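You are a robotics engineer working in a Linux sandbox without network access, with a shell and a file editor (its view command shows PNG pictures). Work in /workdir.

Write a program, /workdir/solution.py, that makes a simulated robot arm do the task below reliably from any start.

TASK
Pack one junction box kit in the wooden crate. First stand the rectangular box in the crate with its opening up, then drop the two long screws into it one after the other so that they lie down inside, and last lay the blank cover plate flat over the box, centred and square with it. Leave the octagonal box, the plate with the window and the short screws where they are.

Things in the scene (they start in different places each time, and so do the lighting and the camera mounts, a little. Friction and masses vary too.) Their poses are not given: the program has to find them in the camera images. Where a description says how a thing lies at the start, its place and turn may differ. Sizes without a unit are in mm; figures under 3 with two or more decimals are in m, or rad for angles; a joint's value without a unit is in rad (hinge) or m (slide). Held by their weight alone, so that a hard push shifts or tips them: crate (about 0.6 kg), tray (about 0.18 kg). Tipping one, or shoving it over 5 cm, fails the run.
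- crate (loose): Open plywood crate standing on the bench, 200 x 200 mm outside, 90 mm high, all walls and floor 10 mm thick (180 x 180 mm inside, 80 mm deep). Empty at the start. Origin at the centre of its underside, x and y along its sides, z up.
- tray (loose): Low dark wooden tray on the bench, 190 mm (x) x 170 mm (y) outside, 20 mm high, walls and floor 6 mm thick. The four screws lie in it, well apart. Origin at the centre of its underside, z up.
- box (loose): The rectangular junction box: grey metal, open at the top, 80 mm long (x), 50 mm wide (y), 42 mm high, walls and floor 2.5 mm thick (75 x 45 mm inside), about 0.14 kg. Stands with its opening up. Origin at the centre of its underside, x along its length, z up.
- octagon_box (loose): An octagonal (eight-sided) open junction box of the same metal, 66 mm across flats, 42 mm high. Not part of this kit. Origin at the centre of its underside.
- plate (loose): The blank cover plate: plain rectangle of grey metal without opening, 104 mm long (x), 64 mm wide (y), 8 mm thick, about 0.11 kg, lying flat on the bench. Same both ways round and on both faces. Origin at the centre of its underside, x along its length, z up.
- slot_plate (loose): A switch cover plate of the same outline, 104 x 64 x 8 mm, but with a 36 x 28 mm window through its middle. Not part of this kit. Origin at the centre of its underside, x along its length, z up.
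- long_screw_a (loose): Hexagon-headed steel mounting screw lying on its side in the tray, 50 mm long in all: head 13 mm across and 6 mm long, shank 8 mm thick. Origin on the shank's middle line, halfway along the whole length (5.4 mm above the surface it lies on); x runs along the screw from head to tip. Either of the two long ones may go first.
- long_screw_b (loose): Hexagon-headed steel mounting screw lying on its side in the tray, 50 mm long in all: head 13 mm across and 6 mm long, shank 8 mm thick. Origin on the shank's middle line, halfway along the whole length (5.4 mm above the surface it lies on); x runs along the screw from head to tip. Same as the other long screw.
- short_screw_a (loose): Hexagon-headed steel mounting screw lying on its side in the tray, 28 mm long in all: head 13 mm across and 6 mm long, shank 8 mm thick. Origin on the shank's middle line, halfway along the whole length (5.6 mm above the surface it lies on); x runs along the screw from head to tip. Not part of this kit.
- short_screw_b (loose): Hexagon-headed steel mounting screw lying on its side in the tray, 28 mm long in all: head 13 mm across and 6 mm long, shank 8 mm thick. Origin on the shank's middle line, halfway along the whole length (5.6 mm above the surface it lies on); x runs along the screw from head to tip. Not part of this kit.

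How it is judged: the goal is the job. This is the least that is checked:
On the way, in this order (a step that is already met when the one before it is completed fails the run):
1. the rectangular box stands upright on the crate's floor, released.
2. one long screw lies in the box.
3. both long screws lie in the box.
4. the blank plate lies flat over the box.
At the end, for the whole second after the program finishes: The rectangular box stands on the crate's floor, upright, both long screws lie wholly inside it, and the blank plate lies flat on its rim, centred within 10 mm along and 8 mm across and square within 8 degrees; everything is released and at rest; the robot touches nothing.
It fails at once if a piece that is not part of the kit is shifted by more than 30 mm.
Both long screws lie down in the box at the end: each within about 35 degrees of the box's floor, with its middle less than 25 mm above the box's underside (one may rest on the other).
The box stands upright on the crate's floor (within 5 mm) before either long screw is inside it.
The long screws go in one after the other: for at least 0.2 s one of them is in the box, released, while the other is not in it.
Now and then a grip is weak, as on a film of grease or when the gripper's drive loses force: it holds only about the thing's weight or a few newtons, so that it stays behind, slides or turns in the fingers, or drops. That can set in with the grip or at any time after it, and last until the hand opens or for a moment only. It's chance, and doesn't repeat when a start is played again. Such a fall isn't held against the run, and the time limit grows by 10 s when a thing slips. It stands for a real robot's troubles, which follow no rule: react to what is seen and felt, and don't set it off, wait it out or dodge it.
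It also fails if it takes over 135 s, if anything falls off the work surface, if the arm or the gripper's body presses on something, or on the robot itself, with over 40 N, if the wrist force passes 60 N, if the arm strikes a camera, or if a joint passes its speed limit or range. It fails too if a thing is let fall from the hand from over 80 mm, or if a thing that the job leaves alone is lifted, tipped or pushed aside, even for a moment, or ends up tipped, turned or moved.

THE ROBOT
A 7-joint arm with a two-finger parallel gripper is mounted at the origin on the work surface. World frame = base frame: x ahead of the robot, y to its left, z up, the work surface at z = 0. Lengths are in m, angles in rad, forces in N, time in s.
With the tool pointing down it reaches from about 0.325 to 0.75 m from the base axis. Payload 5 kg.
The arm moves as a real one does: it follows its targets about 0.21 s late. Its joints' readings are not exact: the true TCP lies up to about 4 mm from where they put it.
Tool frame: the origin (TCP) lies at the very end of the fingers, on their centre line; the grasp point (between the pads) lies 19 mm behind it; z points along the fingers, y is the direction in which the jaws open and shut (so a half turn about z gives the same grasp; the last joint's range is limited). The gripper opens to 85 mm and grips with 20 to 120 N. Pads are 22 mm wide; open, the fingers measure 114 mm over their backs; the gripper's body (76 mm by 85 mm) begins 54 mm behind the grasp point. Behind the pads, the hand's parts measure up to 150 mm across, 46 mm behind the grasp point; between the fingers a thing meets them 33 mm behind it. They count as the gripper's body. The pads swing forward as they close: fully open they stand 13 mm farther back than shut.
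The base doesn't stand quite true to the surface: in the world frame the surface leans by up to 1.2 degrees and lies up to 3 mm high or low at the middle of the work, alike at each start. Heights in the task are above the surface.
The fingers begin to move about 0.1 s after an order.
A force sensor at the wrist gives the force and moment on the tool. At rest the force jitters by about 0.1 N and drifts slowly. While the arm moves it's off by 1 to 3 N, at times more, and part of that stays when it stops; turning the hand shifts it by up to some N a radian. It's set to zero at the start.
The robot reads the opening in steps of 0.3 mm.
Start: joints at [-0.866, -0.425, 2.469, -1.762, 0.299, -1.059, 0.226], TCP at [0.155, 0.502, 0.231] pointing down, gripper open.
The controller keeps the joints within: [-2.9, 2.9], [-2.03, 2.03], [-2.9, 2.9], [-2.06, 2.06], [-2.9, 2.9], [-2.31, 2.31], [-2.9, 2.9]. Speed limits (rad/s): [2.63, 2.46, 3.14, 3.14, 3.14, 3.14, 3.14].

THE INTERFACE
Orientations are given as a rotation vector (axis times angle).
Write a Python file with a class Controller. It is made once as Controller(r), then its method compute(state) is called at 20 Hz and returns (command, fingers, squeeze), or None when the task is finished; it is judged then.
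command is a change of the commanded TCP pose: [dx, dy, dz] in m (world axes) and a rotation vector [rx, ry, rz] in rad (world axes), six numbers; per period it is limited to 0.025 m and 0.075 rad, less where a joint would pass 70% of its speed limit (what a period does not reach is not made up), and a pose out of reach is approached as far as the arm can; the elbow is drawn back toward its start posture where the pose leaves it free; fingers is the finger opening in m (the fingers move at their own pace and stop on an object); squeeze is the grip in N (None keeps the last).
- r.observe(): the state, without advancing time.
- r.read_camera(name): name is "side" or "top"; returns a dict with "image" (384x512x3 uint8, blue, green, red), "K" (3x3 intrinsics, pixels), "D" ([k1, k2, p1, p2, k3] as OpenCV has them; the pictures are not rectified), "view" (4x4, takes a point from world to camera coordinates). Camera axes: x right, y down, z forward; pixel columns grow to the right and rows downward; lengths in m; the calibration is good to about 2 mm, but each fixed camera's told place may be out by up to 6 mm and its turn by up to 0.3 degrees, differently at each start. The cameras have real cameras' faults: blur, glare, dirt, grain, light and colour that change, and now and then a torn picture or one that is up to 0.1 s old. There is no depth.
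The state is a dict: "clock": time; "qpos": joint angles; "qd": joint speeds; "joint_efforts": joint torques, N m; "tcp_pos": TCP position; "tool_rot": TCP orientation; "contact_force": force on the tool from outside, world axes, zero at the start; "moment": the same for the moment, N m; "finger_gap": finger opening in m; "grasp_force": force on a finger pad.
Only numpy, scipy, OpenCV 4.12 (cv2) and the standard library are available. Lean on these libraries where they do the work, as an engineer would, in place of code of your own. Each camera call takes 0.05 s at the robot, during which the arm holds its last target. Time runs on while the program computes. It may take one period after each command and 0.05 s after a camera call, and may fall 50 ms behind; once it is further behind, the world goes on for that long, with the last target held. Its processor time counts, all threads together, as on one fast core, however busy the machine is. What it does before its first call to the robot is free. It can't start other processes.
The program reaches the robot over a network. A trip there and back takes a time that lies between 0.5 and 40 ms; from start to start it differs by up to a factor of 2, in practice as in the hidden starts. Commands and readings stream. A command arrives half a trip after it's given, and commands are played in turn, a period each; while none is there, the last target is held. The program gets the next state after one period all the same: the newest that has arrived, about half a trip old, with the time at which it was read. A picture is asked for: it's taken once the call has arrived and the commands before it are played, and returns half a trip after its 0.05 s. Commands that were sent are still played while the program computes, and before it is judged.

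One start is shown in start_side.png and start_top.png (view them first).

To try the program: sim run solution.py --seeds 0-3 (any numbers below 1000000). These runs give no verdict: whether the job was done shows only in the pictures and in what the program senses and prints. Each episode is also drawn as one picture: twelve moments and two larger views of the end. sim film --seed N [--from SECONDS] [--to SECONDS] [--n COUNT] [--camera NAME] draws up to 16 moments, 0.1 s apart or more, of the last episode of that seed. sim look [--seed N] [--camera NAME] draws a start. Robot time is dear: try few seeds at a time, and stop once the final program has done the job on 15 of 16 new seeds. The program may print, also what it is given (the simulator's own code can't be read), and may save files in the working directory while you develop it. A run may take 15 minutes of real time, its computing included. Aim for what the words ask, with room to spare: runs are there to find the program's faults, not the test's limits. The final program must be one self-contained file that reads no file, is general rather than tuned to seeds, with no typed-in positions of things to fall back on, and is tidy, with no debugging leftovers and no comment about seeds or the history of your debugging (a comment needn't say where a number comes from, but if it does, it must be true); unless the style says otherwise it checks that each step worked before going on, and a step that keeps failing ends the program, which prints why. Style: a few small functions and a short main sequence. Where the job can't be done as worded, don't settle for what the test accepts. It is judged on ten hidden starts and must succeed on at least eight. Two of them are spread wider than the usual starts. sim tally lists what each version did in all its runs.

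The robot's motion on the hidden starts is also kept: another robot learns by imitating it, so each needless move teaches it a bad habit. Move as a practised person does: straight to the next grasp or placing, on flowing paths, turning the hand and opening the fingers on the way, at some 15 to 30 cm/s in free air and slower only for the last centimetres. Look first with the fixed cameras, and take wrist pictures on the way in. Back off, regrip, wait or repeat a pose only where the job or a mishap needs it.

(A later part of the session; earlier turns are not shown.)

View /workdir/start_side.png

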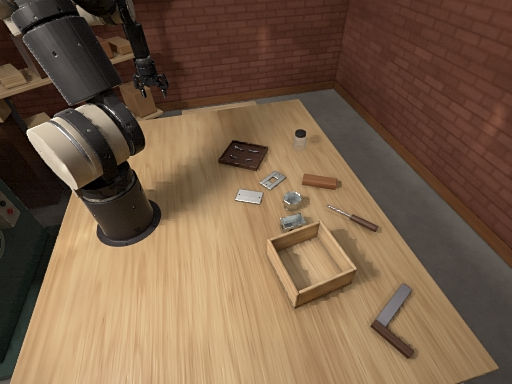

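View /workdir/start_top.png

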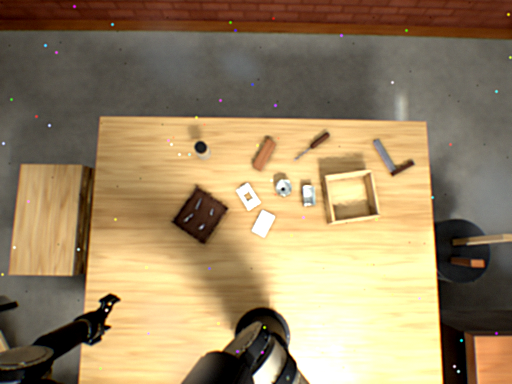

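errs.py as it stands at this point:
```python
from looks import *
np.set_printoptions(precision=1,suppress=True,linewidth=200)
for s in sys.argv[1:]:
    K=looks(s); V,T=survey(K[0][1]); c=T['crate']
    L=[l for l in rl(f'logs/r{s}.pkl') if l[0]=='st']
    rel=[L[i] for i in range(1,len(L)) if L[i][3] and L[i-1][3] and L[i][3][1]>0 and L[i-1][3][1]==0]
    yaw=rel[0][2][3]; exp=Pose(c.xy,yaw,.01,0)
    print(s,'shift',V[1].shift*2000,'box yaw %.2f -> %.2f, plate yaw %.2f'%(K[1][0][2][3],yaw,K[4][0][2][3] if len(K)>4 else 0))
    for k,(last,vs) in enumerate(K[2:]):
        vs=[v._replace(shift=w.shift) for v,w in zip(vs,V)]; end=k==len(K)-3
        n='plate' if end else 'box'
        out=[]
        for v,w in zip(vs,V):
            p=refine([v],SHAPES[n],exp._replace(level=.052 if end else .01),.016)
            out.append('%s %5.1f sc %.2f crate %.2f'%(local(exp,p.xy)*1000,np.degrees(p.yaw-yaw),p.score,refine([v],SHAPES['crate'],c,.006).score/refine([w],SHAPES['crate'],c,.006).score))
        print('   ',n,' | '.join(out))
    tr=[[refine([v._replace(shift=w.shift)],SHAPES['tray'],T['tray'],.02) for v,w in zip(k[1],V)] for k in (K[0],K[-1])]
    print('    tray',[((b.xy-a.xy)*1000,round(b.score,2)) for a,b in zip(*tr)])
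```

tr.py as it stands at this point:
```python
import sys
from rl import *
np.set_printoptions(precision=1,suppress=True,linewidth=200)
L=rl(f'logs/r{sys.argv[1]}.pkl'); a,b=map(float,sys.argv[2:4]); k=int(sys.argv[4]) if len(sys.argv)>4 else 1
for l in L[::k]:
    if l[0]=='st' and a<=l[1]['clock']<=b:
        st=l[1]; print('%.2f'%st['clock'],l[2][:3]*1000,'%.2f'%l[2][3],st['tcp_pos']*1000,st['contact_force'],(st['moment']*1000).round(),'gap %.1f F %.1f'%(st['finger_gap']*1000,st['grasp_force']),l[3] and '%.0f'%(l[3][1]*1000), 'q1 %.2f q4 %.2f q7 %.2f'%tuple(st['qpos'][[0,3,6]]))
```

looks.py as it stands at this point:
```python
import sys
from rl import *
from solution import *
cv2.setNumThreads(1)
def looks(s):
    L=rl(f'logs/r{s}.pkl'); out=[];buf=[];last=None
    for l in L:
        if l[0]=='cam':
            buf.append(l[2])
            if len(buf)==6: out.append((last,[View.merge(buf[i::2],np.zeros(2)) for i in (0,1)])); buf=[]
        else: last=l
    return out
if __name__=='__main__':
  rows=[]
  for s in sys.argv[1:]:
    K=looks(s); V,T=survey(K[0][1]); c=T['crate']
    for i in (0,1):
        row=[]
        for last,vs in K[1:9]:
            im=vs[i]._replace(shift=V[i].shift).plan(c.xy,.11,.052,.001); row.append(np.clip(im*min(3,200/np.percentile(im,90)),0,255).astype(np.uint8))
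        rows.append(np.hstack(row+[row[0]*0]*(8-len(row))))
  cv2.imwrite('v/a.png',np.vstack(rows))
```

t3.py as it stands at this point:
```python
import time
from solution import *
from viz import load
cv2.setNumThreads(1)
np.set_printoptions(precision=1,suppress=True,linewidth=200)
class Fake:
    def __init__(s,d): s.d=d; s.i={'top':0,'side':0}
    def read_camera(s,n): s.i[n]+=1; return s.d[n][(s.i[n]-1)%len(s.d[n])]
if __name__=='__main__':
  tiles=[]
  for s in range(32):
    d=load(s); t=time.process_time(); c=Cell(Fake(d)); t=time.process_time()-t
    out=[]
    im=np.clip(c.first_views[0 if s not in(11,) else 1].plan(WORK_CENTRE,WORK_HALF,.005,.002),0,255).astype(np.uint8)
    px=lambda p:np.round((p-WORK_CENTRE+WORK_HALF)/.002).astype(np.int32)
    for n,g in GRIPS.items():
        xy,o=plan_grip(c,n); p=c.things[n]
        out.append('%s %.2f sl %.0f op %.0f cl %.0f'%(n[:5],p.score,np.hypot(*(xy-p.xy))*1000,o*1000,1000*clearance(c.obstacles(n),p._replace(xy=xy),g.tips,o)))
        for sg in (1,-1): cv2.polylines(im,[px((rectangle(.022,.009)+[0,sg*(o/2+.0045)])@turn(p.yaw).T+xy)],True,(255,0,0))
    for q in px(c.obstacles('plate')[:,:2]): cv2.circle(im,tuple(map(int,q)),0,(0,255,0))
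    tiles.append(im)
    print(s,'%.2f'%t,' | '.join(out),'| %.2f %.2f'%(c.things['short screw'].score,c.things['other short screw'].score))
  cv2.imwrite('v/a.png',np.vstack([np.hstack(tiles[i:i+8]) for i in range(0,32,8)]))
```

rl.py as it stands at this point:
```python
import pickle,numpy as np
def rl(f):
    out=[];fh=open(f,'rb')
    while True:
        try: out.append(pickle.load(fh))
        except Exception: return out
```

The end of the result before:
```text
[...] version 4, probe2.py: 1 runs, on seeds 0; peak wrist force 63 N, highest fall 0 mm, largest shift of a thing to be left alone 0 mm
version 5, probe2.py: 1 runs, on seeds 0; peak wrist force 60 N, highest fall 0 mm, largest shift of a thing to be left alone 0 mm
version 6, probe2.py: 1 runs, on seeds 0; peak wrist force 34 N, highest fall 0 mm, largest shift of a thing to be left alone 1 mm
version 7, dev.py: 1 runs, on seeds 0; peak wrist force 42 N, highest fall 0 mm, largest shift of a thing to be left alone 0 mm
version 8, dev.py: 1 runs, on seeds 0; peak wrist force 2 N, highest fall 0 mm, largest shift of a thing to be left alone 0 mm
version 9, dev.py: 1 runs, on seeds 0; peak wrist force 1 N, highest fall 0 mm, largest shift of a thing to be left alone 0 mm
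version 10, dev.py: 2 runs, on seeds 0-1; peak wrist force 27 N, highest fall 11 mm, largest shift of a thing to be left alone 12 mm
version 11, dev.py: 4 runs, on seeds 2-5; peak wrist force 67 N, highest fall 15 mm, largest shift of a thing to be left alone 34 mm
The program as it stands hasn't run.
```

```bash
cd /workdir && sed -i 's/^WALL=128/WALL=0/' solution.py && python errs.py 0 1 3 4 5; python tr.py 4 8 14 2; python - <<'E'
from looks import *
K=looks(4)
for v in K[0][1]: print(-v.view[:3,:3].T@v.view[:3,3])
E
```

```text
0 shift [-5. -3.] box yaw 1.27 -> 1.28, plate yaw -0.36
    box [ 2.7 -5.5]  -2.4 sc 1.64 crate 1.01 | [ 5.3 -3.6]   2.4 sc 1.46 crate 0.63
    box [ 2.8 -2.3]  -2.4 sc 1.47 crate 1.01 | [ 5.4 -0.5]   0.0 sc 0.72 crate 0.50
    box [ 6.5 -4.3]  -2.4 sc 1.50 crate 1.00 | [-10.8 -19.9]   4.9 sc 0.58 crate 0.29
    plate [ 4.2 -7.1]   0.0 sc 1.17 crate 0.37 | [-1.  -0.3]   0.0 sc 1.95 crate 0.89
    tray [(array([-8., 14.]), np.float32(1.21)), (array([-6., 10.]), np.float32(1.46))]
1 shift [  2. -11.] box yaw 0.52 -> 0.28, plate yaw 1.11
    box [-0.   7.3]   4.9 sc 1.42 crate 1.01 | [ 1.  -0.3]   2.4 sc 1.56 crate 1.13
    box [0.5 9.2]   2.4 sc 1.32 crate 1.01 | [-0.7  1.2]   0.0 sc 1.56 crate 1.14
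    box [16.2  5.8]   9.7 sc 0.82 crate 0.36 | [ 0.7 -1.2]   2.4 sc 1.50 crate 0.91
    plate [1.2 8. ]   1.9 sc 1.43 crate 0.58 | [0.5 1.9]   0.0 sc 2.02 crate 0.81
    tray [(array([-2., 10.]), np.float32(1.4)), (array([ 8., -6.]), np.float32(0.35))]
3 shift [3. 4.] box yaw -0.48 -> 0.04, plate yaw 0.13
    box [-2.9  2.1]   0.0 sc 1.38 crate 1.02 | [-4.1 -1.8]   0.0 sc 1.84 crate 1.06
    box [-2.9  2.1]   0.0 sc 1.31 crate 1.03 | [-4.1 -1.8]   0.0 sc 1.75 crate 1.06
    box [-10.6 -12.5]   9.7 sc 0.54 crate 0.50 | [-4.  -0.8]   0.0 sc 1.68 crate 0.87
    plate [ 5.6 13.8]   1.9 sc 0.63 crate 0.52 | [ 1. -1.]   1.9 sc 2.22 crate 0.97
    tray [(array([0., 0.]), np.float32(1.24)), (array([-4., -4.]), np.float32(0.64))]
4 shift [-2. -6.] box yaw -0.95 -> -0.25, plate yaw 0.65
    box [-1.4 -2.4]   2.4 sc 1.67 crate 1.10 | [-9.2 12.1]   0.0 sc 0.44 crate 0.25
    box [-1.4 -2.4]   2.4 sc 1.62 crate 1.11 | [ -5.8 -18. ]   9.7 sc 0.26 crate 0.17
    box [ 1.2 -0.7]   4.9 sc 1.66 crate 0.83 | [10.4 11.9]   0.0 sc 1.24 crate 0.33
    plate [1.  4.4]   1.9 sc 0.61 crate 0.38 | [ 0.3 -5.1]  -1.9 sc 1.13 crate 0.63
    tray [(array([2., 0.]), np.float32(1.23)), (array([0., 0.]), np.float32(1.31))]
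5 shift [-1.  2.] box yaw 1.05 -> 1.44, plate yaw -1.28
    box [ 0.1 -1. ]  -2.4 sc 1.59 crate 0.93 | [ 1.4 -2.8]   0.0 sc 1.95 crate 0.88
    box [-1.3  1.9]   0.0 sc 1.49 crate 1.01 | [ 1.4 -2.8]   0.0 sc 1.97 crate 0.95
    box [ 7.3 -2.1]  -4.9 sc 1.40 crate 0.67 | [ 1.4 -2.8]   0.0 sc 1.78 crate 0.91
    plate [11.1 -7.6]   7.5 sc 0.60 crate 0.33 | [-1.7 -2.2]   0.0 sc 1.99 crate 0.91
    tray [(array([0., 0.]), np.float32(1.21)), (array([0., 0.]), np.float32(0.66))]
8.00 [543.9 -81.4 141. ] -0.90 [ 545.4 -106.3  109. ] [ 0.6  2.6 -1.1] [ 24. -29. -28.] gap 50.2 F 20.7 0 q1 -0.78 q4 -1.87 q7 1.42
8.10 [543.7 -57.8 143.7] -0.85 [ 545.4 -101.8  125.4] [ 0.8 -0.1 -1.6] [-20. -17. -18.] gap 50.2 F 20.7 0 q1 -0.79 q4 -1.86 q7 1.41
8.20 [543.5 -30.4 143.7] -0.79 [545.8 -90.4 136.6] [ 1.3 -0.5 -1. ] [-27. -35. -30.] gap 50.2 F 20.7 0 q1 -0.79 q4 -1.86 q7 1.40
8.30 [543.4  -2.4 143.2] -0.73 [545.4 -71.  141.6] [ 1.5  1.8 -0. ] [-17. -19. -17.] gap 50.2 F 20.7 0 q1 -0.78 q4 -1.87 q7 1.40
8.40 [543.2  25.6 142.7] -0.67 [544.3 -44.8 142.3] [-0.7  1.4 -1.9] [ 11. -29. -25.] gap 50.2 F 20.7 0 q1 -0.75 q4 -1.88 q7 1.40
8.50 [543.   53.6 142.2] -0.61 [543.6 -16.1 142. ] [-1.4  1.5 -1.7] [ 44. -20. -10.] gap 50.2 F 20.7 0 q1 -0.71 q4 -1.90 q7 1.40
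8.60 [542.9  81.6 141.7] -0.55 [543.4  12.  141.9] [ 0.   0.9 -2.7] [ 49. -13. -16.] gap 50.2 F 20.7 0 q1 -0.68 q4 -1.90 q7 1.40
8.70 [542.7 109.6 141.2] -0.49 [543.1  39.8 141.8] [ 1.1  1.7 -1.6] [ 41. -17. -23.] gap 50.2 F 20.7 0 q1 -0.64 q4 -1.90 q7 1.40
8.80 [542.5 137.6 140.7] -0.43 [542.1  67.4 141. ] [ 1.7  1.8 -1.1] [ 31.  -6. -12.] gap 50.2 F 20.7 0 q1 -0.60 q4 -1.90 q7 1.41
8.90 [542.4 165.4 140.1] -0.37 [541.7  95.3 140.5] [ 1.2  3.  -1.5] [ 40. -14.  -9.] gap 50.2 F 20.7 0 q1 -0.55 q4 -1.90 q7 1.41
9.00 [542.2 191.2 138. ] -0.32 [541.4 123.3 140. ] [ 1.2  1.2 -1.9] [ 42. -15. -12.] gap 50.2 F 20.7 0 q1 -0.51 q4 -1.88 q7 1.41
9.10 [542.1 210.7 131.6] -0.28 [541.1 151.1 139.3] [1.2 1.  0.1] [ 45.  -4. -13.] gap 50.2 F 20.7 0 q1 -0.47 q4 -1.87 q7 1.41
9.20 [542.  221.3 119. ] -0.26 [540.8 177.9 137.6] [-0.2  2.5  0.1] [ 76. -16. -16.] gap 50.2 F 20.7 0 q1 -0.42 q4 -1.85 q7 1.40
9.30 [542.  224.7 101.3] -0.25 [540.1 200.8 132.8] [ 1.3  2.5 -0.6] [102. -12. -24.] gap 50.2 F 20.7 0 q1 -0.38 q4 -1.83 q7 1.40
9.40 [542.  225.   81.6] -0.25 [539.2 216.6 123.1] [-0.   2.7 -0.7] [112.  -6. -14.] gap 50.2 F 20.7 0 q1 -0.35 q4 -1.82 q7 1.41
9.50 [542.  225.   62.6] -0.25 [539.4 225.2 109.1] [ 0.5  1.9 -0.8] [100. -14. -10.] gap 50.2 F 20.7 0 q1 -0.33 q4 -1.83 q7 1.42
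9.60 [542.  225.   46.9] -0.25 [539.5 227.7  91.4] [ 0.3  1.9 -0.7] [ 58. -13. -21.] gap 50.2 F 20.7 0 q1 -0.32 q4 -1.84 q7 1.44
9.70 [542.  225.   36.2] -0.25 [539.4 228.   72.8] [ 0.1  1.1 -0.7] [ 37. -13. -20.] gap 50.2 F 20.7 0 q1 -0.30 q4 -1.85 q7 1.46
9.80 [542.  225.   36.2] -0.25 [538.8 228.2  55.6] [ 0.8  0.3 -0.7] [ 28. -19. -18.] gap 50.2 F 20.7 0 q1 -0.29 q4 -1.85 q7 1.47
9.90 [542.  225.   36.2] -0.25 [537.9 228.4  42.5] [-1.1  1.2 -1.8] [ 50.  -9. -22.] gap 50.2 F 20.7 0 q1 -0.29 q4 -1.86 q7 1.49
10.00 [542.  225.   36.2] -0.25 [538.3 227.7  36.8] [-0.   1.1 -1.6] [ 39.   6. -13.] gap 50.2 F 20.7 0 q1 -0.28 q4 -1.86 q7 1.49
10.10 [542.  225.   30.1] -0.25 [540.5 227.   37. ] [ 0.1  1.8 -1.6] [ 44. -10. -14.] gap 50.2 F 20.7 0 q1 -0.29 q4 -1.86 q7 1.49
10.20 [542.  225.   26.9] -0.25 [543.  226.2  38. ] [ 0.4  2.2 -0.6] [ 56. -13. -17.] gap 50.2 F 20.7 0 q1 -0.29 q4 -1.86 q7 1.50
10.30 [542.  225.   25.2] -0.25 [544.4 224.6  35.7] [ 0.4  1.5 -1.1] [ 32. -15. -11.] gap 50.2 F 20.7 0 q1 -0.29 q4 -1.86 q7 1.50
10.40 [542.  225.   24.7] -0.25 [543.5 223.7  30.8] [ 0.1  1.9 -1.4] [ 16.  -6. -15.] gap 50.2 F 20.7 0 q1 -0.28 q4 -1.86 q7 1.50
10.50 [542.  225.   24.6] -0.25 [541.7 224.4  26.2] [-0.2  1.1 -1.8] [ 37.  -2. -25.] gap 50.2 F 20.7 0 q1 -0.28 q4 -1.86 q7 1.51
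10.60 [542.  225.   24.6] -0.25 [541.  225.2  24.1] [ 0.4  1.4 -1.7] [ 51.   2. -17.] gap 50.2 F 20.7 0 q1 -0.28 q4 -1.86 q7 1.51
10.70 [542.  225.   24.6] -0.25 [541.4 225.3  24.2] [ 0.4  1.5 -1.3] [ 46.  -7. -15.] gap 50.2 F 20.7 66 q1 -0.28 q4 -1.86 q7 1.51
10.80 [542.  225.   24.6] -0.25 [541.9 225.2  24.6] [ 0.4  1.2 -1.3] [ 40.  -8. -12.] gap 50.2 F 20.7 66 q1 -0.28 q4 -1.86 q7 1.51
10.90 [542.  225.   24.6] -0.25 [542.2 225.1  24.9] [0.1 1.6 0.2] [ 50.  -3. -17.] gap 62.0 F 0.0 66 q1 -0.28 q4 -1.86 q7 1.51
11.00 [542.  225.   24.7] -0.25 [542.3 225.1  24.9] [ 0.4  1.5 -0.1] [37. -3. -8.] gap 66.1 F 0.0 66 q1 -0.28 q4 -1.86 q7 1.51
11.10 [542.  225.   26.6] -0.25 [542.3 225.1  24.9] [ 0.2  1.6 -0. ] [ 49.  -1. -20.] gap 66.1 F 0.0 66 q1 -0.28 q4 -1.86 q7 1.51
11.20 [542.  225.   33.4] -0.25 [542.3 225.1  24.9] [ 0.3  1.5 -0.2] [ 44.  -7. -10.] gap 66.1 F 0.0 66 q1 -0.28 q4 -1.86 q7 1.51
11.30 [542.  225.   46.6] -0.25 [541.7 225.5  25.5] [ 0.2  1.6 -0.3] [ 42. -17. -12.] gap 66.1 F 0.0 66 q1 -0.28 q4 -1.86 q7 1.51
11.40 [542.  225.   64.7] -0.25 [539.8 225.7  29.1] [ 0.1  2.  -1. ] [ 47.  -9. -16.] gap 66.1 F 0.0 66 q1 -0.28 q4 -1.86 q7 1.50
11.50 [542.  225.   84.6] -0.25 [539.6 225.7  39. ] [ 1.4  1.6 -1.5] [ 47. -15. -16.] gap 66.1 F 0.0 66 q1 -0.29 q4 -1.86 q7 1.49
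11.60 [542.1 224.4 104.2] -0.25 [541.2 225.4  55.4] [ 0.1  1.8 -1.3] [ 39. -16. -10.] gap 66.1 F 0.0 66 q1 -0.30 q4 -1.86 q7 1.48
11.70 [542.6 220.2 121.2] -0.25 [542.9 224.9  75.1] [ 0.5  1.9 -1.1] [ 45.  -7. -11.] gap 66.1 F 0.0 66 q1 -0.31 q4 -1.85 q7 1.46
11.80 [544.  208.3 132.9] -0.27 [543.8 224.2  95. ] [ 1.2  1.5 -0. ] [ 61. -10. -10.] gap 66.1 F 0.0 36 q1 -0.33 q4 -1.84 q7 1.44
11.90 [546.5 187.8 138.5] -0.29 [544.3 221.7 113. ] [-0.5  1.2  1.1] [ 83.   3. -13.] gap 66.1 F 0.0 36 q1 -0.35 q4 -1.83 q7 1.43
12.00 [549.6 161.7 140.1] -0.32 [545.1 214.1 126.9] [0.3 1.2 0.6] [ 96.  37. -10.] gap 54.3 F 0.0 36 q1 -0.37 q4 -1.82 q7 1.41
12.10 [553.  134.  140.7] -0.36 [547.4 198.6 135.8] [0.3 2.1 0.7] [109. -13. -11.] gap 39.4 F 0.0 36 q1 -0.41 q4 -1.83 q7 1.40
12.20 [556.3 106.2 141.2] -0.39 [549.9 175.4 140.1] [0.4 2.4 0.1] [ 74.   3. -16.] gap 36.1 F 0.0 36 q1 -0.45 q4 -1.84 q7 1.38
12.30 [559.7  78.4 141.7] -0.42 [553.2 149.4 142.2] [-1.   1.6 -1. ] [ 54. -15. -13.] gap 36.1 F 0.0 36 q1 -0.50 q4 -1.85 q7 1.36
12.40 [563.   50.6 142.1] -0.46 [556.6 122.1 143.3] [ 1.1  0.4 -0. ] [ 62. -17. -17.] gap 36.1 F 0.0 36 q1 -0.55 q4 -1.86 q7 1.35
12.50 [566.4  22.8 142.6] -0.49 [559.9  94.2 144. ] [-0.3  0.6  0.2] [ 52.  -7. -15.] gap 36.1 F 0.0 36 q1 -0.60 q4 -1.86 q7 1.33
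12.60 [569.7  -5.  143.1] -0.52 [563.   66.3 144.4] [ 0.4  2.6 -0. ] [ 52. -15. -17.] gap 36.1 F 0.0 36 q1 -0.65 q4 -1.86 q7 1.31
12.70 [573.1 -32.8 143.6] -0.56 [565.8  38.6 144.6] [ 0.6  2.5 -0.3] [ 56.  -5. -28.] gap 36.1 F 0.0 36 q1 -0.69 q4 -1.86 q7 1.29
12.80 [576.4 -60.6 144.1] -0.59 [569.6  11.1 145.5] [ 0.9  1.5 -0.7] [ 55. -16. -22.] gap 36.1 F 0.0 36 q1 -0.73 q4 -1.85 q7 1.27
12.90 [579.8 -88.4 144.6] -0.62 [572.6 -16.4 146.2] [0.6 1.3 0.8] [ 57.   1. -12.] gap 36.1 F 0.0 36 q1 -0.78 q4 -1.84 q7 1.25
13.00 [ 583.1 -116.2  145.1] -0.66 [576.  -44.2 146.8] [1.5 2.4 0.5] [ 53.  -6. -16.] gap 36.1 F 0.0 36 q1 -0.82 q4 -1.82 q7 1.23
13.10 [ 586.5 -144.   145.5] -0.69 [579.3 -72.  147.3] [ 0.7  2.5 -0.1] [ 59. -13. -22.] gap 36.1 F 0.0 36 q1 -0.85 q4 -1.79 q7 1.21
13.20 [ 589.8 -171.8  146. ] -0.73 [582.7 -99.7 147.8] [ 1.3  2.7 -0.7] [ 63. -17. -19.] gap 36.1 F 0.0 36 q1 -0.89 q4 -1.76 q7 1.19
13.30 [ 593.2 -199.6  146.5] -0.76 [ 586.1 -127.5  148.3] [0.4 2.9 0.7] [ 49. -27. -22.] gap 36.1 F 0.0 36 q1 -0.92 q4 -1.73 q7 1.17
13.40 [ 596.5 -227.1  146.8] -0.79 [ 589.5 -155.4  148.9] [-0.3  2.7 -0.2] [ 65. -13. -12.] gap 36.1 F 0.0 36 q1 -0.95 q4 -1.69 q7 1.15
13.50 [ 599.5 -251.9  145.1] -0.82 [ 592.8 -183.2  149.5] [-0.1  1.9 -0.2] [ 48.  -8. -22.] gap 36.1 F 0.0 36 q1 -0.97 q4 -1.64 q7 1.14
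13.60 [ 601.6 -269.6  138.2] -0.84 [ 596.2 -210.8  149.8] [ 0.2  1.6 -0.5] [ 44. -25. -24.] gap 36.1 F 0.0 36 q1 -1.00 q4 -1.59 q7 1.12
13.70 [ 602.7 -278.5  124.7] -0.85 [ 599.3 -236.4  148.6] [0.5 2.2 0.4] [ 20. -36. -16.] gap 36.1 F 0.0 36 q1 -1.01 q4 -1.54 q7 1.10
13.80 [ 603.  -280.9  106.4] -0.86 [ 601.5 -257.   143.3] [0.9 0.3 0.4] [  8. -44. -23.] gap 36.1 F 0.0 36 q1 -1.02 q4 -1.50 q7 1.09
13.90 [ 603.  -281.    86.5] -0.86 [ 602.2 -270.6  132.4] [1.  1.4 0.4] [  1. -16. -24.] gap 36.1 F 0.0 36 q1 -1.03 q4 -1.48 q7 1.08
14.00 [ 603.  -281.    66.6] -0.86 [ 602.6 -277.3  116.2] [0.7 2.1 0.9] [ 31. -32. -19.] gap 36.1 F 0.0 36 q1 -1.03 q4 -1.48 q7 1.09
[0.4100903  0.01979236 1.19414818]
[ 0.33148368 -0.77628045  0.85572906]
```

```bash
cd /workdir && cat m2.py scan.py kin.py; python - <<'E'
from t3 import *
import pickle
out={}
for s in range(32):
    c=Cell(Fake(load(s))); out[s]={n:(p.xy,p.yaw) for n,p in c.things.items()}
    print(s,' '.join('%s %5.2f %5.2f'%(n[:5],*c.things[n].xy) for n in ('box','crate','tray','plate')))
pickle.dump(out,open('layouts.pkl','wb'))
E
```

```bash
cd /workdir && python looks.py 0 1 3 4 5 && python - <<'E'
import cv2
a=cv2.imread('v/a.png'); print(a.shape); cv2.imwrite('v/a.png',a[:,:221*5][:221*6])
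E
```

View /workdir/v/a.png

```text
from kin import *
from model import load,logged,err,VM
import multiprocessing as mp, sys
MASK=np.array([0,1,1,1,1,1,0.])
def ik(q,p,M,x,mode):
    k,f0,f1,m2,pw,eps,k1,k7=x; q0=q
    for it in range(2):
        a,B,J=fk(q,True); e=err(p,M,a,B); mar=LIM-np.abs(q)
        soft=np.clip(mar/m2,0,1)**pw*(1-eps)+eps
        w=soft if mode&1 else np.ones(7)
        for _ in range(1 if mode&1 else 2):
            P=(J*w).T@np.linalg.inv((J*w)@J.T+1e-5*np.eye(6)); dq=P@e
            wu=w; w=np.where(dq*q>0,soft,1)
        if it==0:
            pull=k*(Q0-q)*np.array([k1,1,1,1,1,1,k7])
            if mode&2: P=J.T@np.linalg.inv(J@J.T+1e-6*np.eye(6))
            nul=pull-P@(J@pull)
            mm=mar[nul*q>0].min(initial=9) if mode&4 else mar.min()
            dq=dq+nul*np.clip((mm-f0)/(f1-f0),0,1)
        q=np.clip(q+dq,-LIM,LIM)
    return q0+(q-q0)/max(1,np.abs((q-q0)/VM).max())
def run(D,T0,T,x,mode):
    t,C,Q=D; t=np.array(t); i0=np.searchsorted(t,T0); i1=np.searchsorted(t,T); q=Q[i0]; out=[]
    for c in C[i0:i1]:
        p,M=fk(q); q=ik(q,p+c[:3],R.from_rotvec(c[3:]).as_matrix()@M,x,mode); out.append(q)
    out=np.array(out); t=t[i0:i1]
    pred=np.mean([[np.interp(t-lag,t,o) for o in out.T] for lag in (.17,.21,.25,.29,.33)],0).T
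    return pred-Q[i0:i1]
def fit(mode):
    f=lambda x:np.concatenate([run(*s,x,mode).ravel() for s in SEG])
    r=least_squares(f,[.025,.05,.3,.2,2,.01,0,0],bounds=([0,-.2,.15,.03,.5,1e-4,-1,-1],[.1,.14,.6,.6,5,.5,2,2]),x_scale=[.01,.1,.1,.1,1,.01,.3,.3],diff_step=None,max_nfev=22,loss='soft_l1',f_scale=.03)
    return mode,r.x,[np.sqrt((run(*s,r.x,mode)**2).mean()).round(3) for s in SEG]
if __name__=='__main__':
    D1,D2=load(); D3=logged('logs/rt1.pkl')
    SEG=[(D1,0,4.5),(D2,0,8),(D3,0,5.5),(D3,20.2,22)]
    for r in mp.Pool(4).imap(fit,range(8)): print(r,flush=True)
from m2 import *
from solution import flowing_path
import itertools
ENS=[([0.048,-0.022,0.54,0.279,1.294,0.001,-0.122,-0.488],0),([0.032,-0.199,0.478,0.333,0.964,0.001,-0.162,-0.532],1),([0.03,0.139,0.303,0.112,1.618,0.001,-0.041,-0.241],6),([0.034,0.116,0.356,0.053,1.56,0.004,-0.021,-0.288],5)]
p0,M0=fk(Q0); y0=np.arctan2(M0[1,0],M0[0,0])
def sim(pts,e,q=Q0,start=np.r_[p0,y0]):
    path=flowing_path(start,[(np.array(v,float),.28) for v in pts]); out=[];er=[]
    for g in path:
        q=ik(q,g[:3],R.from_euler('xz',[np.pi,g[3]]).as_matrix(),*e); out.append(q); er.append(np.linalg.norm(fk(q)[0]-g[:3]))
    return np.array(out),np.array(er),path
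def job(a):
    r,az,z,yaw=a
    res=[sim([[r*np.cos(az),r*np.sin(az),z,yaw],[.54,0,.145,yaw]],e) for e in ENS]
    return a,len(res[0][0]),[o[0][-1] for o in res],max(o[1].max() for o in res)
if __name__=='__main__':
    G=list(itertools.product((.3,.35,.4,.45),(.6,.3,0,-.3),(.3,.38,.46),(y0,0,-.8)))
    for a,n,res,er in mp.Pool(4).map(job,G):
        k=sum(r[1]>0 for r in res)
        if k: print(np.array(a),n,k,'%.3f'%er,res[2])
import numpy as np
from scipy.spatial.transform import Rotation as R
from scipy.optimize import least_squares
np.set_printoptions(precision=3,suppress=True,linewidth=200)
AX=np.array([[0,0,1],[0,1,0],[0,0,1],[0,-1,0],[0,0,1],[0,-1,0],[0,0,1.]])
OFF=np.array([[0,0,.1813],[0,.0552,.1813],[0,.0553,.2106],[0,-.0478,.2106],[0,-.0478,.1701],[0,-.0346,.1701],[0,-.0346,.1865],[0,0,.1865]])
LIM=np.array([2.9,2.03,2.9,2.06,2.9,2.31,2.9]); Q0=np.array([-0.866, -0.425, 2.469, -1.762, 0.299, -1.059, 0.226])
def rot(i,a):
    c,s=np.cos(a),np.sin(a)
    if i%2==0: return np.array([[c,-s,0],[s,c,0],[0,0,1]])
    s*=AX[i,1]; return np.array([[c,0,s],[0,1,0],[-s,0,c]])
def fk(q,jac=False):
    M=np.eye(3);p=OFF[0].copy();o=[];a=[]
    for i in range(7):
        o.append(p.copy());a.append(M@AX[i]);M=M@rot(i,q[i]);p=p+M@OFF[i+1]
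    M=M@np.diag([-1,-1,1.])
    if jac: a=np.array(a); return p,M,np.vstack([np.cross(a,p-np.array(o)).T,a.T])
    return p,M
def solve(p,Rm,q):
    f=lambda q:(lambda pm:np.r_[pm[0]-p,R.from_matrix(pm[1]@Rm.T).as_rotvec()])(fk(q))
    r=least_squares(f,np.clip(q,-LIM+1e-4,LIM-1e-4),bounds=(-LIM,LIM)); return r.x,np.linalg.norm(r.fun)
if __name__=='__main__':
  print(fk(Q0)[0])
  for z in (.01,.145):
    print('z',z)
    for x in np.arange(.3,.72,.05):
        row=[]
        for y in np.arange(-.15,-.56,-.05):
            q,e=solve(np.array([x,y,z]),R.from_euler('xz',[np.pi,-.5]).as_matrix(),np.array([-2.8,-1.3,2,-1.4,1.2,-1.2,-.5]))
            row.append(e*1000)
        print('%.2f'%x,np.round(row).astype(int))
0 box  0.50  0.04 crate  0.43  0.43 tray  0.61 -0.33 plate  0.44 -0.05
1 box  0.42 -0.16 crate  0.53 -0.39 tray  0.49  0.44 plate  0.64 -0.20
2 box  0.47 -0.09 crate  0.50  0.43 tray  0.53 -0.30 plate  0.59  0.02
3 box  0.55 -0.00 crate  0.52 -0.30 tray  0.55  0.38 plate  0.69 -0.12
4 box  0.54 -0.11 crate  0.54  0.23 tray  0.57 -0.31 plate  0.43 -0.04
5 box  0.66 -0.17 crate  0.45 -0.28 tray  0.44  0.31 plate  0.51  0.06
6 box  0.49  0.12 crate  0.60  0.39 tray  0.61 -0.29 plate  0.55 -0.10
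7 box  0.62  0.03 crate  0.41 -0.39 tray  0.54  0.25 plate  0.66 -0.13
8 box  0.47 -0.03 crate  0.52  0.38 tray  0.45 -0.42 plate  0.59  0.03
9 box  0.43  0.14 crate  0.54 -0.30 tray  0.54  0.33 plate  0.49 -0.11
10 box  0.71  0.04 crate  0.56  0.33 tray  0.51 -0.41 plate  0.58 -0.10
11 box  0.39 -0.20 crate  0.43  0.39 tray  0.47 -0.37 plate  0.56 -0.00
12 box  0.43  0.09 crate  0.50 -0.24 tray  0.46  0.39 plate  0.52 -0.01
13 box  0.51  0.01 crate  0.37 -0.34 tray  0.44  0.30 plate  0.60  0.09
14 box  0.38  0.18 crate  0.58 -0.28 tray  0.42  0.44 plate  0.49 -0.10
15 box  0.42 -0.12 crate  0.56  0.24 tray  0.48 -0.40 plate  0.43  0.04
16 box  0.69  0.02 crate  0.42 -0.29 tray  0.54  0.23 plate  0.52  0.03
17 box  0.49  0.16 crate  0.53  0.37 tray  0.41 -0.35 plate  0.66  0.08
18 box  0.53 -0.06 crate  0.44 -0.38 tray  0.55  0.36 plate  0.69 -0.01
19 box  0.52  0.12 crate  0.60 -0.38 tray  0.52  0.43 plate  0.67 -0.17
20 box  0.46 -0.20 crate  0.56 -0.38 tray  0.50  0.30 plate  0.44  0.09
21 box  0.51  0.14 crate  0.47  0.42 tray  0.45 -0.39 plate  0.54 -0.17
22 box  0.64  0.12 crate  0.45 -0.30 tray  0.41  0.43 plate  0.67 -0.05
23 box  0.70  0.09 crate  0.42  0.39 tray  0.45 -0.34 plate  0.54 -0.14
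24 box  0.71 -0.06 crate  0.57 -0.41 tray  0.51  0.28 plate  0.49 -0.02
25 box  0.66  0.01 crate  0.49  0.38 tray  0.58 -0.30 plate  0.40  0.18
26 box  0.46 -0.00 crate  0.40  0.26 tray  0.57 -0.29 plate  0.60 -0.01
27 box  0.47 -0.20 crate  0.60 -0.39 tray  0.49  0.25 plate  0.68  0.07
28 box  0.69 -0.12 crate  0.53  0.32 tray  0.37 -0.40 plate  0.48  0.06
29 box  0.48 -0.17 crate  0.44  0.44 tray  0.46 -0.37 plate  0.67  0.02
30 box  0.59  0.10 crate  0.47  0.41 tray  0.54 -0.32 plate  0.49 -0.05
31 box  0.61 -0.03 crate  0.46 -0.32 tray  0.63  0.24 plate  0.42 -0.13
```

```text
(2210, 1768, 3)
```

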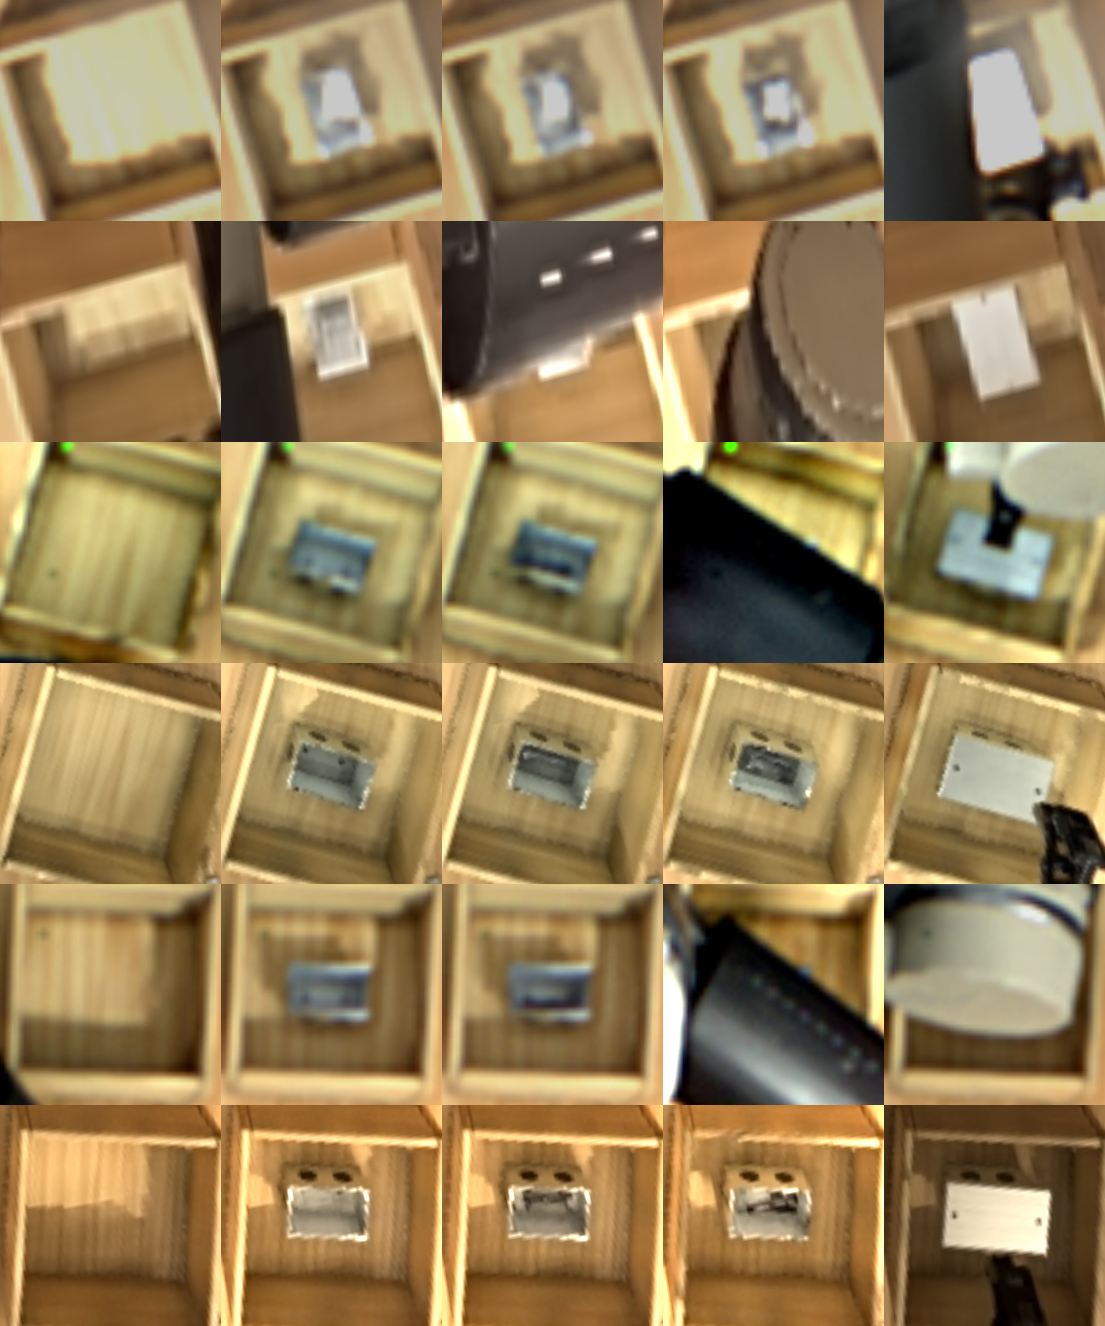

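```bash
cd /workdir && python - <<'E'
from rl import *
for s in (0,1,3,4,5):
    L=[l for l in rl(f'logs/r{s}.pkl') if l[0]=='st']
    f=np.array([l[1]['contact_force'][2] for l in L]); z=np.array([l[1]['tcp_pos'][2] for l in L])
    d=np.array([f[i]-np.median(f[max(0,i-8):i]) if i else 0 for i in range(len(f))])
    m=z>0.055
    print(s,np.sort(d[m])[-5:].round(1), 'min force held', min(l[1]['grasp_force'] for l in L if l[3] and l[3][1]==0 and l[1]['tcp_pos'][2]>.06))
    for i in range(1,len(L)):
        if L[i][3] and L[i][3][1]==0 and L[i-1][3][1]>0 and s in (3,4):
            print('  ',' | '.join('%.2f %.1f F%.0f z%.0f'%(l[1]['clock']-L[i][1]['clock'],l[1]['finger_gap']*1000,l[1]['grasp_force'],l[1]['contact_force'][2]) for l in L[i:i+9]))
E
```

```text
0 [1.7 1.7 1.8 1.9 2.1] min force held 19.45720586925745
1 [1.8 1.8 2.  2.1 2.1] min force held 14.356444627046585
3 [1.9 2.  2.  2.  2.2] min force held 21.019168496131897
   0.00 79.9 F0 z-0 | 0.05 79.9 F0 z-0 | 0.48 49.9 F20 z25 | 0.53 49.9 F20 z25 | 0.58 49.9 F20 z25 | 0.63 49.9 F20 z25 | 0.68 49.9 F20 z25 | 0.73 49.9 F20 z25 | 0.78 49.9 F20 z23
   0.00 36.1 F0 z-1 | 0.05 36.1 F0 z-1 | 0.48 6.7 F23 z4 | 0.53 6.7 F23 z5 | 0.58 6.7 F23 z7 | 0.63 6.7 F23 z9 | 0.68 6.7 F23 z13 | 0.73 6.7 F24 z16 | 0.78 6.7 F23 z13
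   0.00 36.1 F0 z-0 | 0.05 36.1 F0 z-0 | 0.48 6.7 F22 z1 | 0.53 6.7 F22 z1 | 0.58 6.7 F22 z1 | 0.63 6.7 F22 z2 | 0.68 6.7 F22 z2 | 0.73 6.7 F22 z2 | 0.78 6.7 F22 z1
   0.00 84.9 F0 z-0 | 0.05 84.9 F0 z-0 | 0.48 63.4 F22 z5 | 0.53 63.4 F23 z6 | 0.58 63.4 F23 z8 | 0.63 63.4 F23 z9 | 0.68 63.4 F23 z9 | 0.73 63.4 F23 z7 | 0.78 63.4 F22 z1
4 [1.9 2.  2.  2.1 2.2] min force held 20.682568098418415
   0.00 79.9 F0 z0 | 0.05 79.9 F0 z-0 | 0.47 50.2 F19 z21 | 0.52 50.2 F19 z21 | 0.57 50.2 F19 z20 | 0.62 50.2 F18 z17 | 0.67 50.2 F18 z14 | 0.72 50.2 F18 z12 | 0.77 50.2 F19 z11
   0.00 36.1 F0 z-0 | 0.05 36.1 F0 z-0 | 0.48 6.7 F22 z1 | 0.53 6.7 F22 z1 | 0.57 6.7 F22 z1 | 0.62 6.7 F22 z1 | 0.68 6.7 F22 z1 | 0.73 6.7 F23 z2 | 0.78 6.7 F22 z0
   0.00 36.1 F0 z0 | 0.05 36.1 F0 z0 | 0.47 6.7 F22 z-0 | 0.52 6.7 F22 z-0 | 0.57 6.7 F22 z0 | 0.62 6.7 F22 z0 | 0.67 6.7 F22 z0 | 0.72 6.7 F22 z0 | 0.77 6.7 F22 z-0
   0.00 84.9 F0 z-0 | 0.05 84.9 F0 z-0 | 0.48 63.4 F20 z21 | 0.52 63.4 F20 z21 | 0.58 63.4 F20 z21 | 0.62 63.4 F20 z21 | 0.67 63.4 F19 z20 | 0.73 63.4 F19 z18 | 0.77 63.4 F19 z15
5 [1.9 1.9 2.4 2.5 3. ] min force held 21.043693721294403
```

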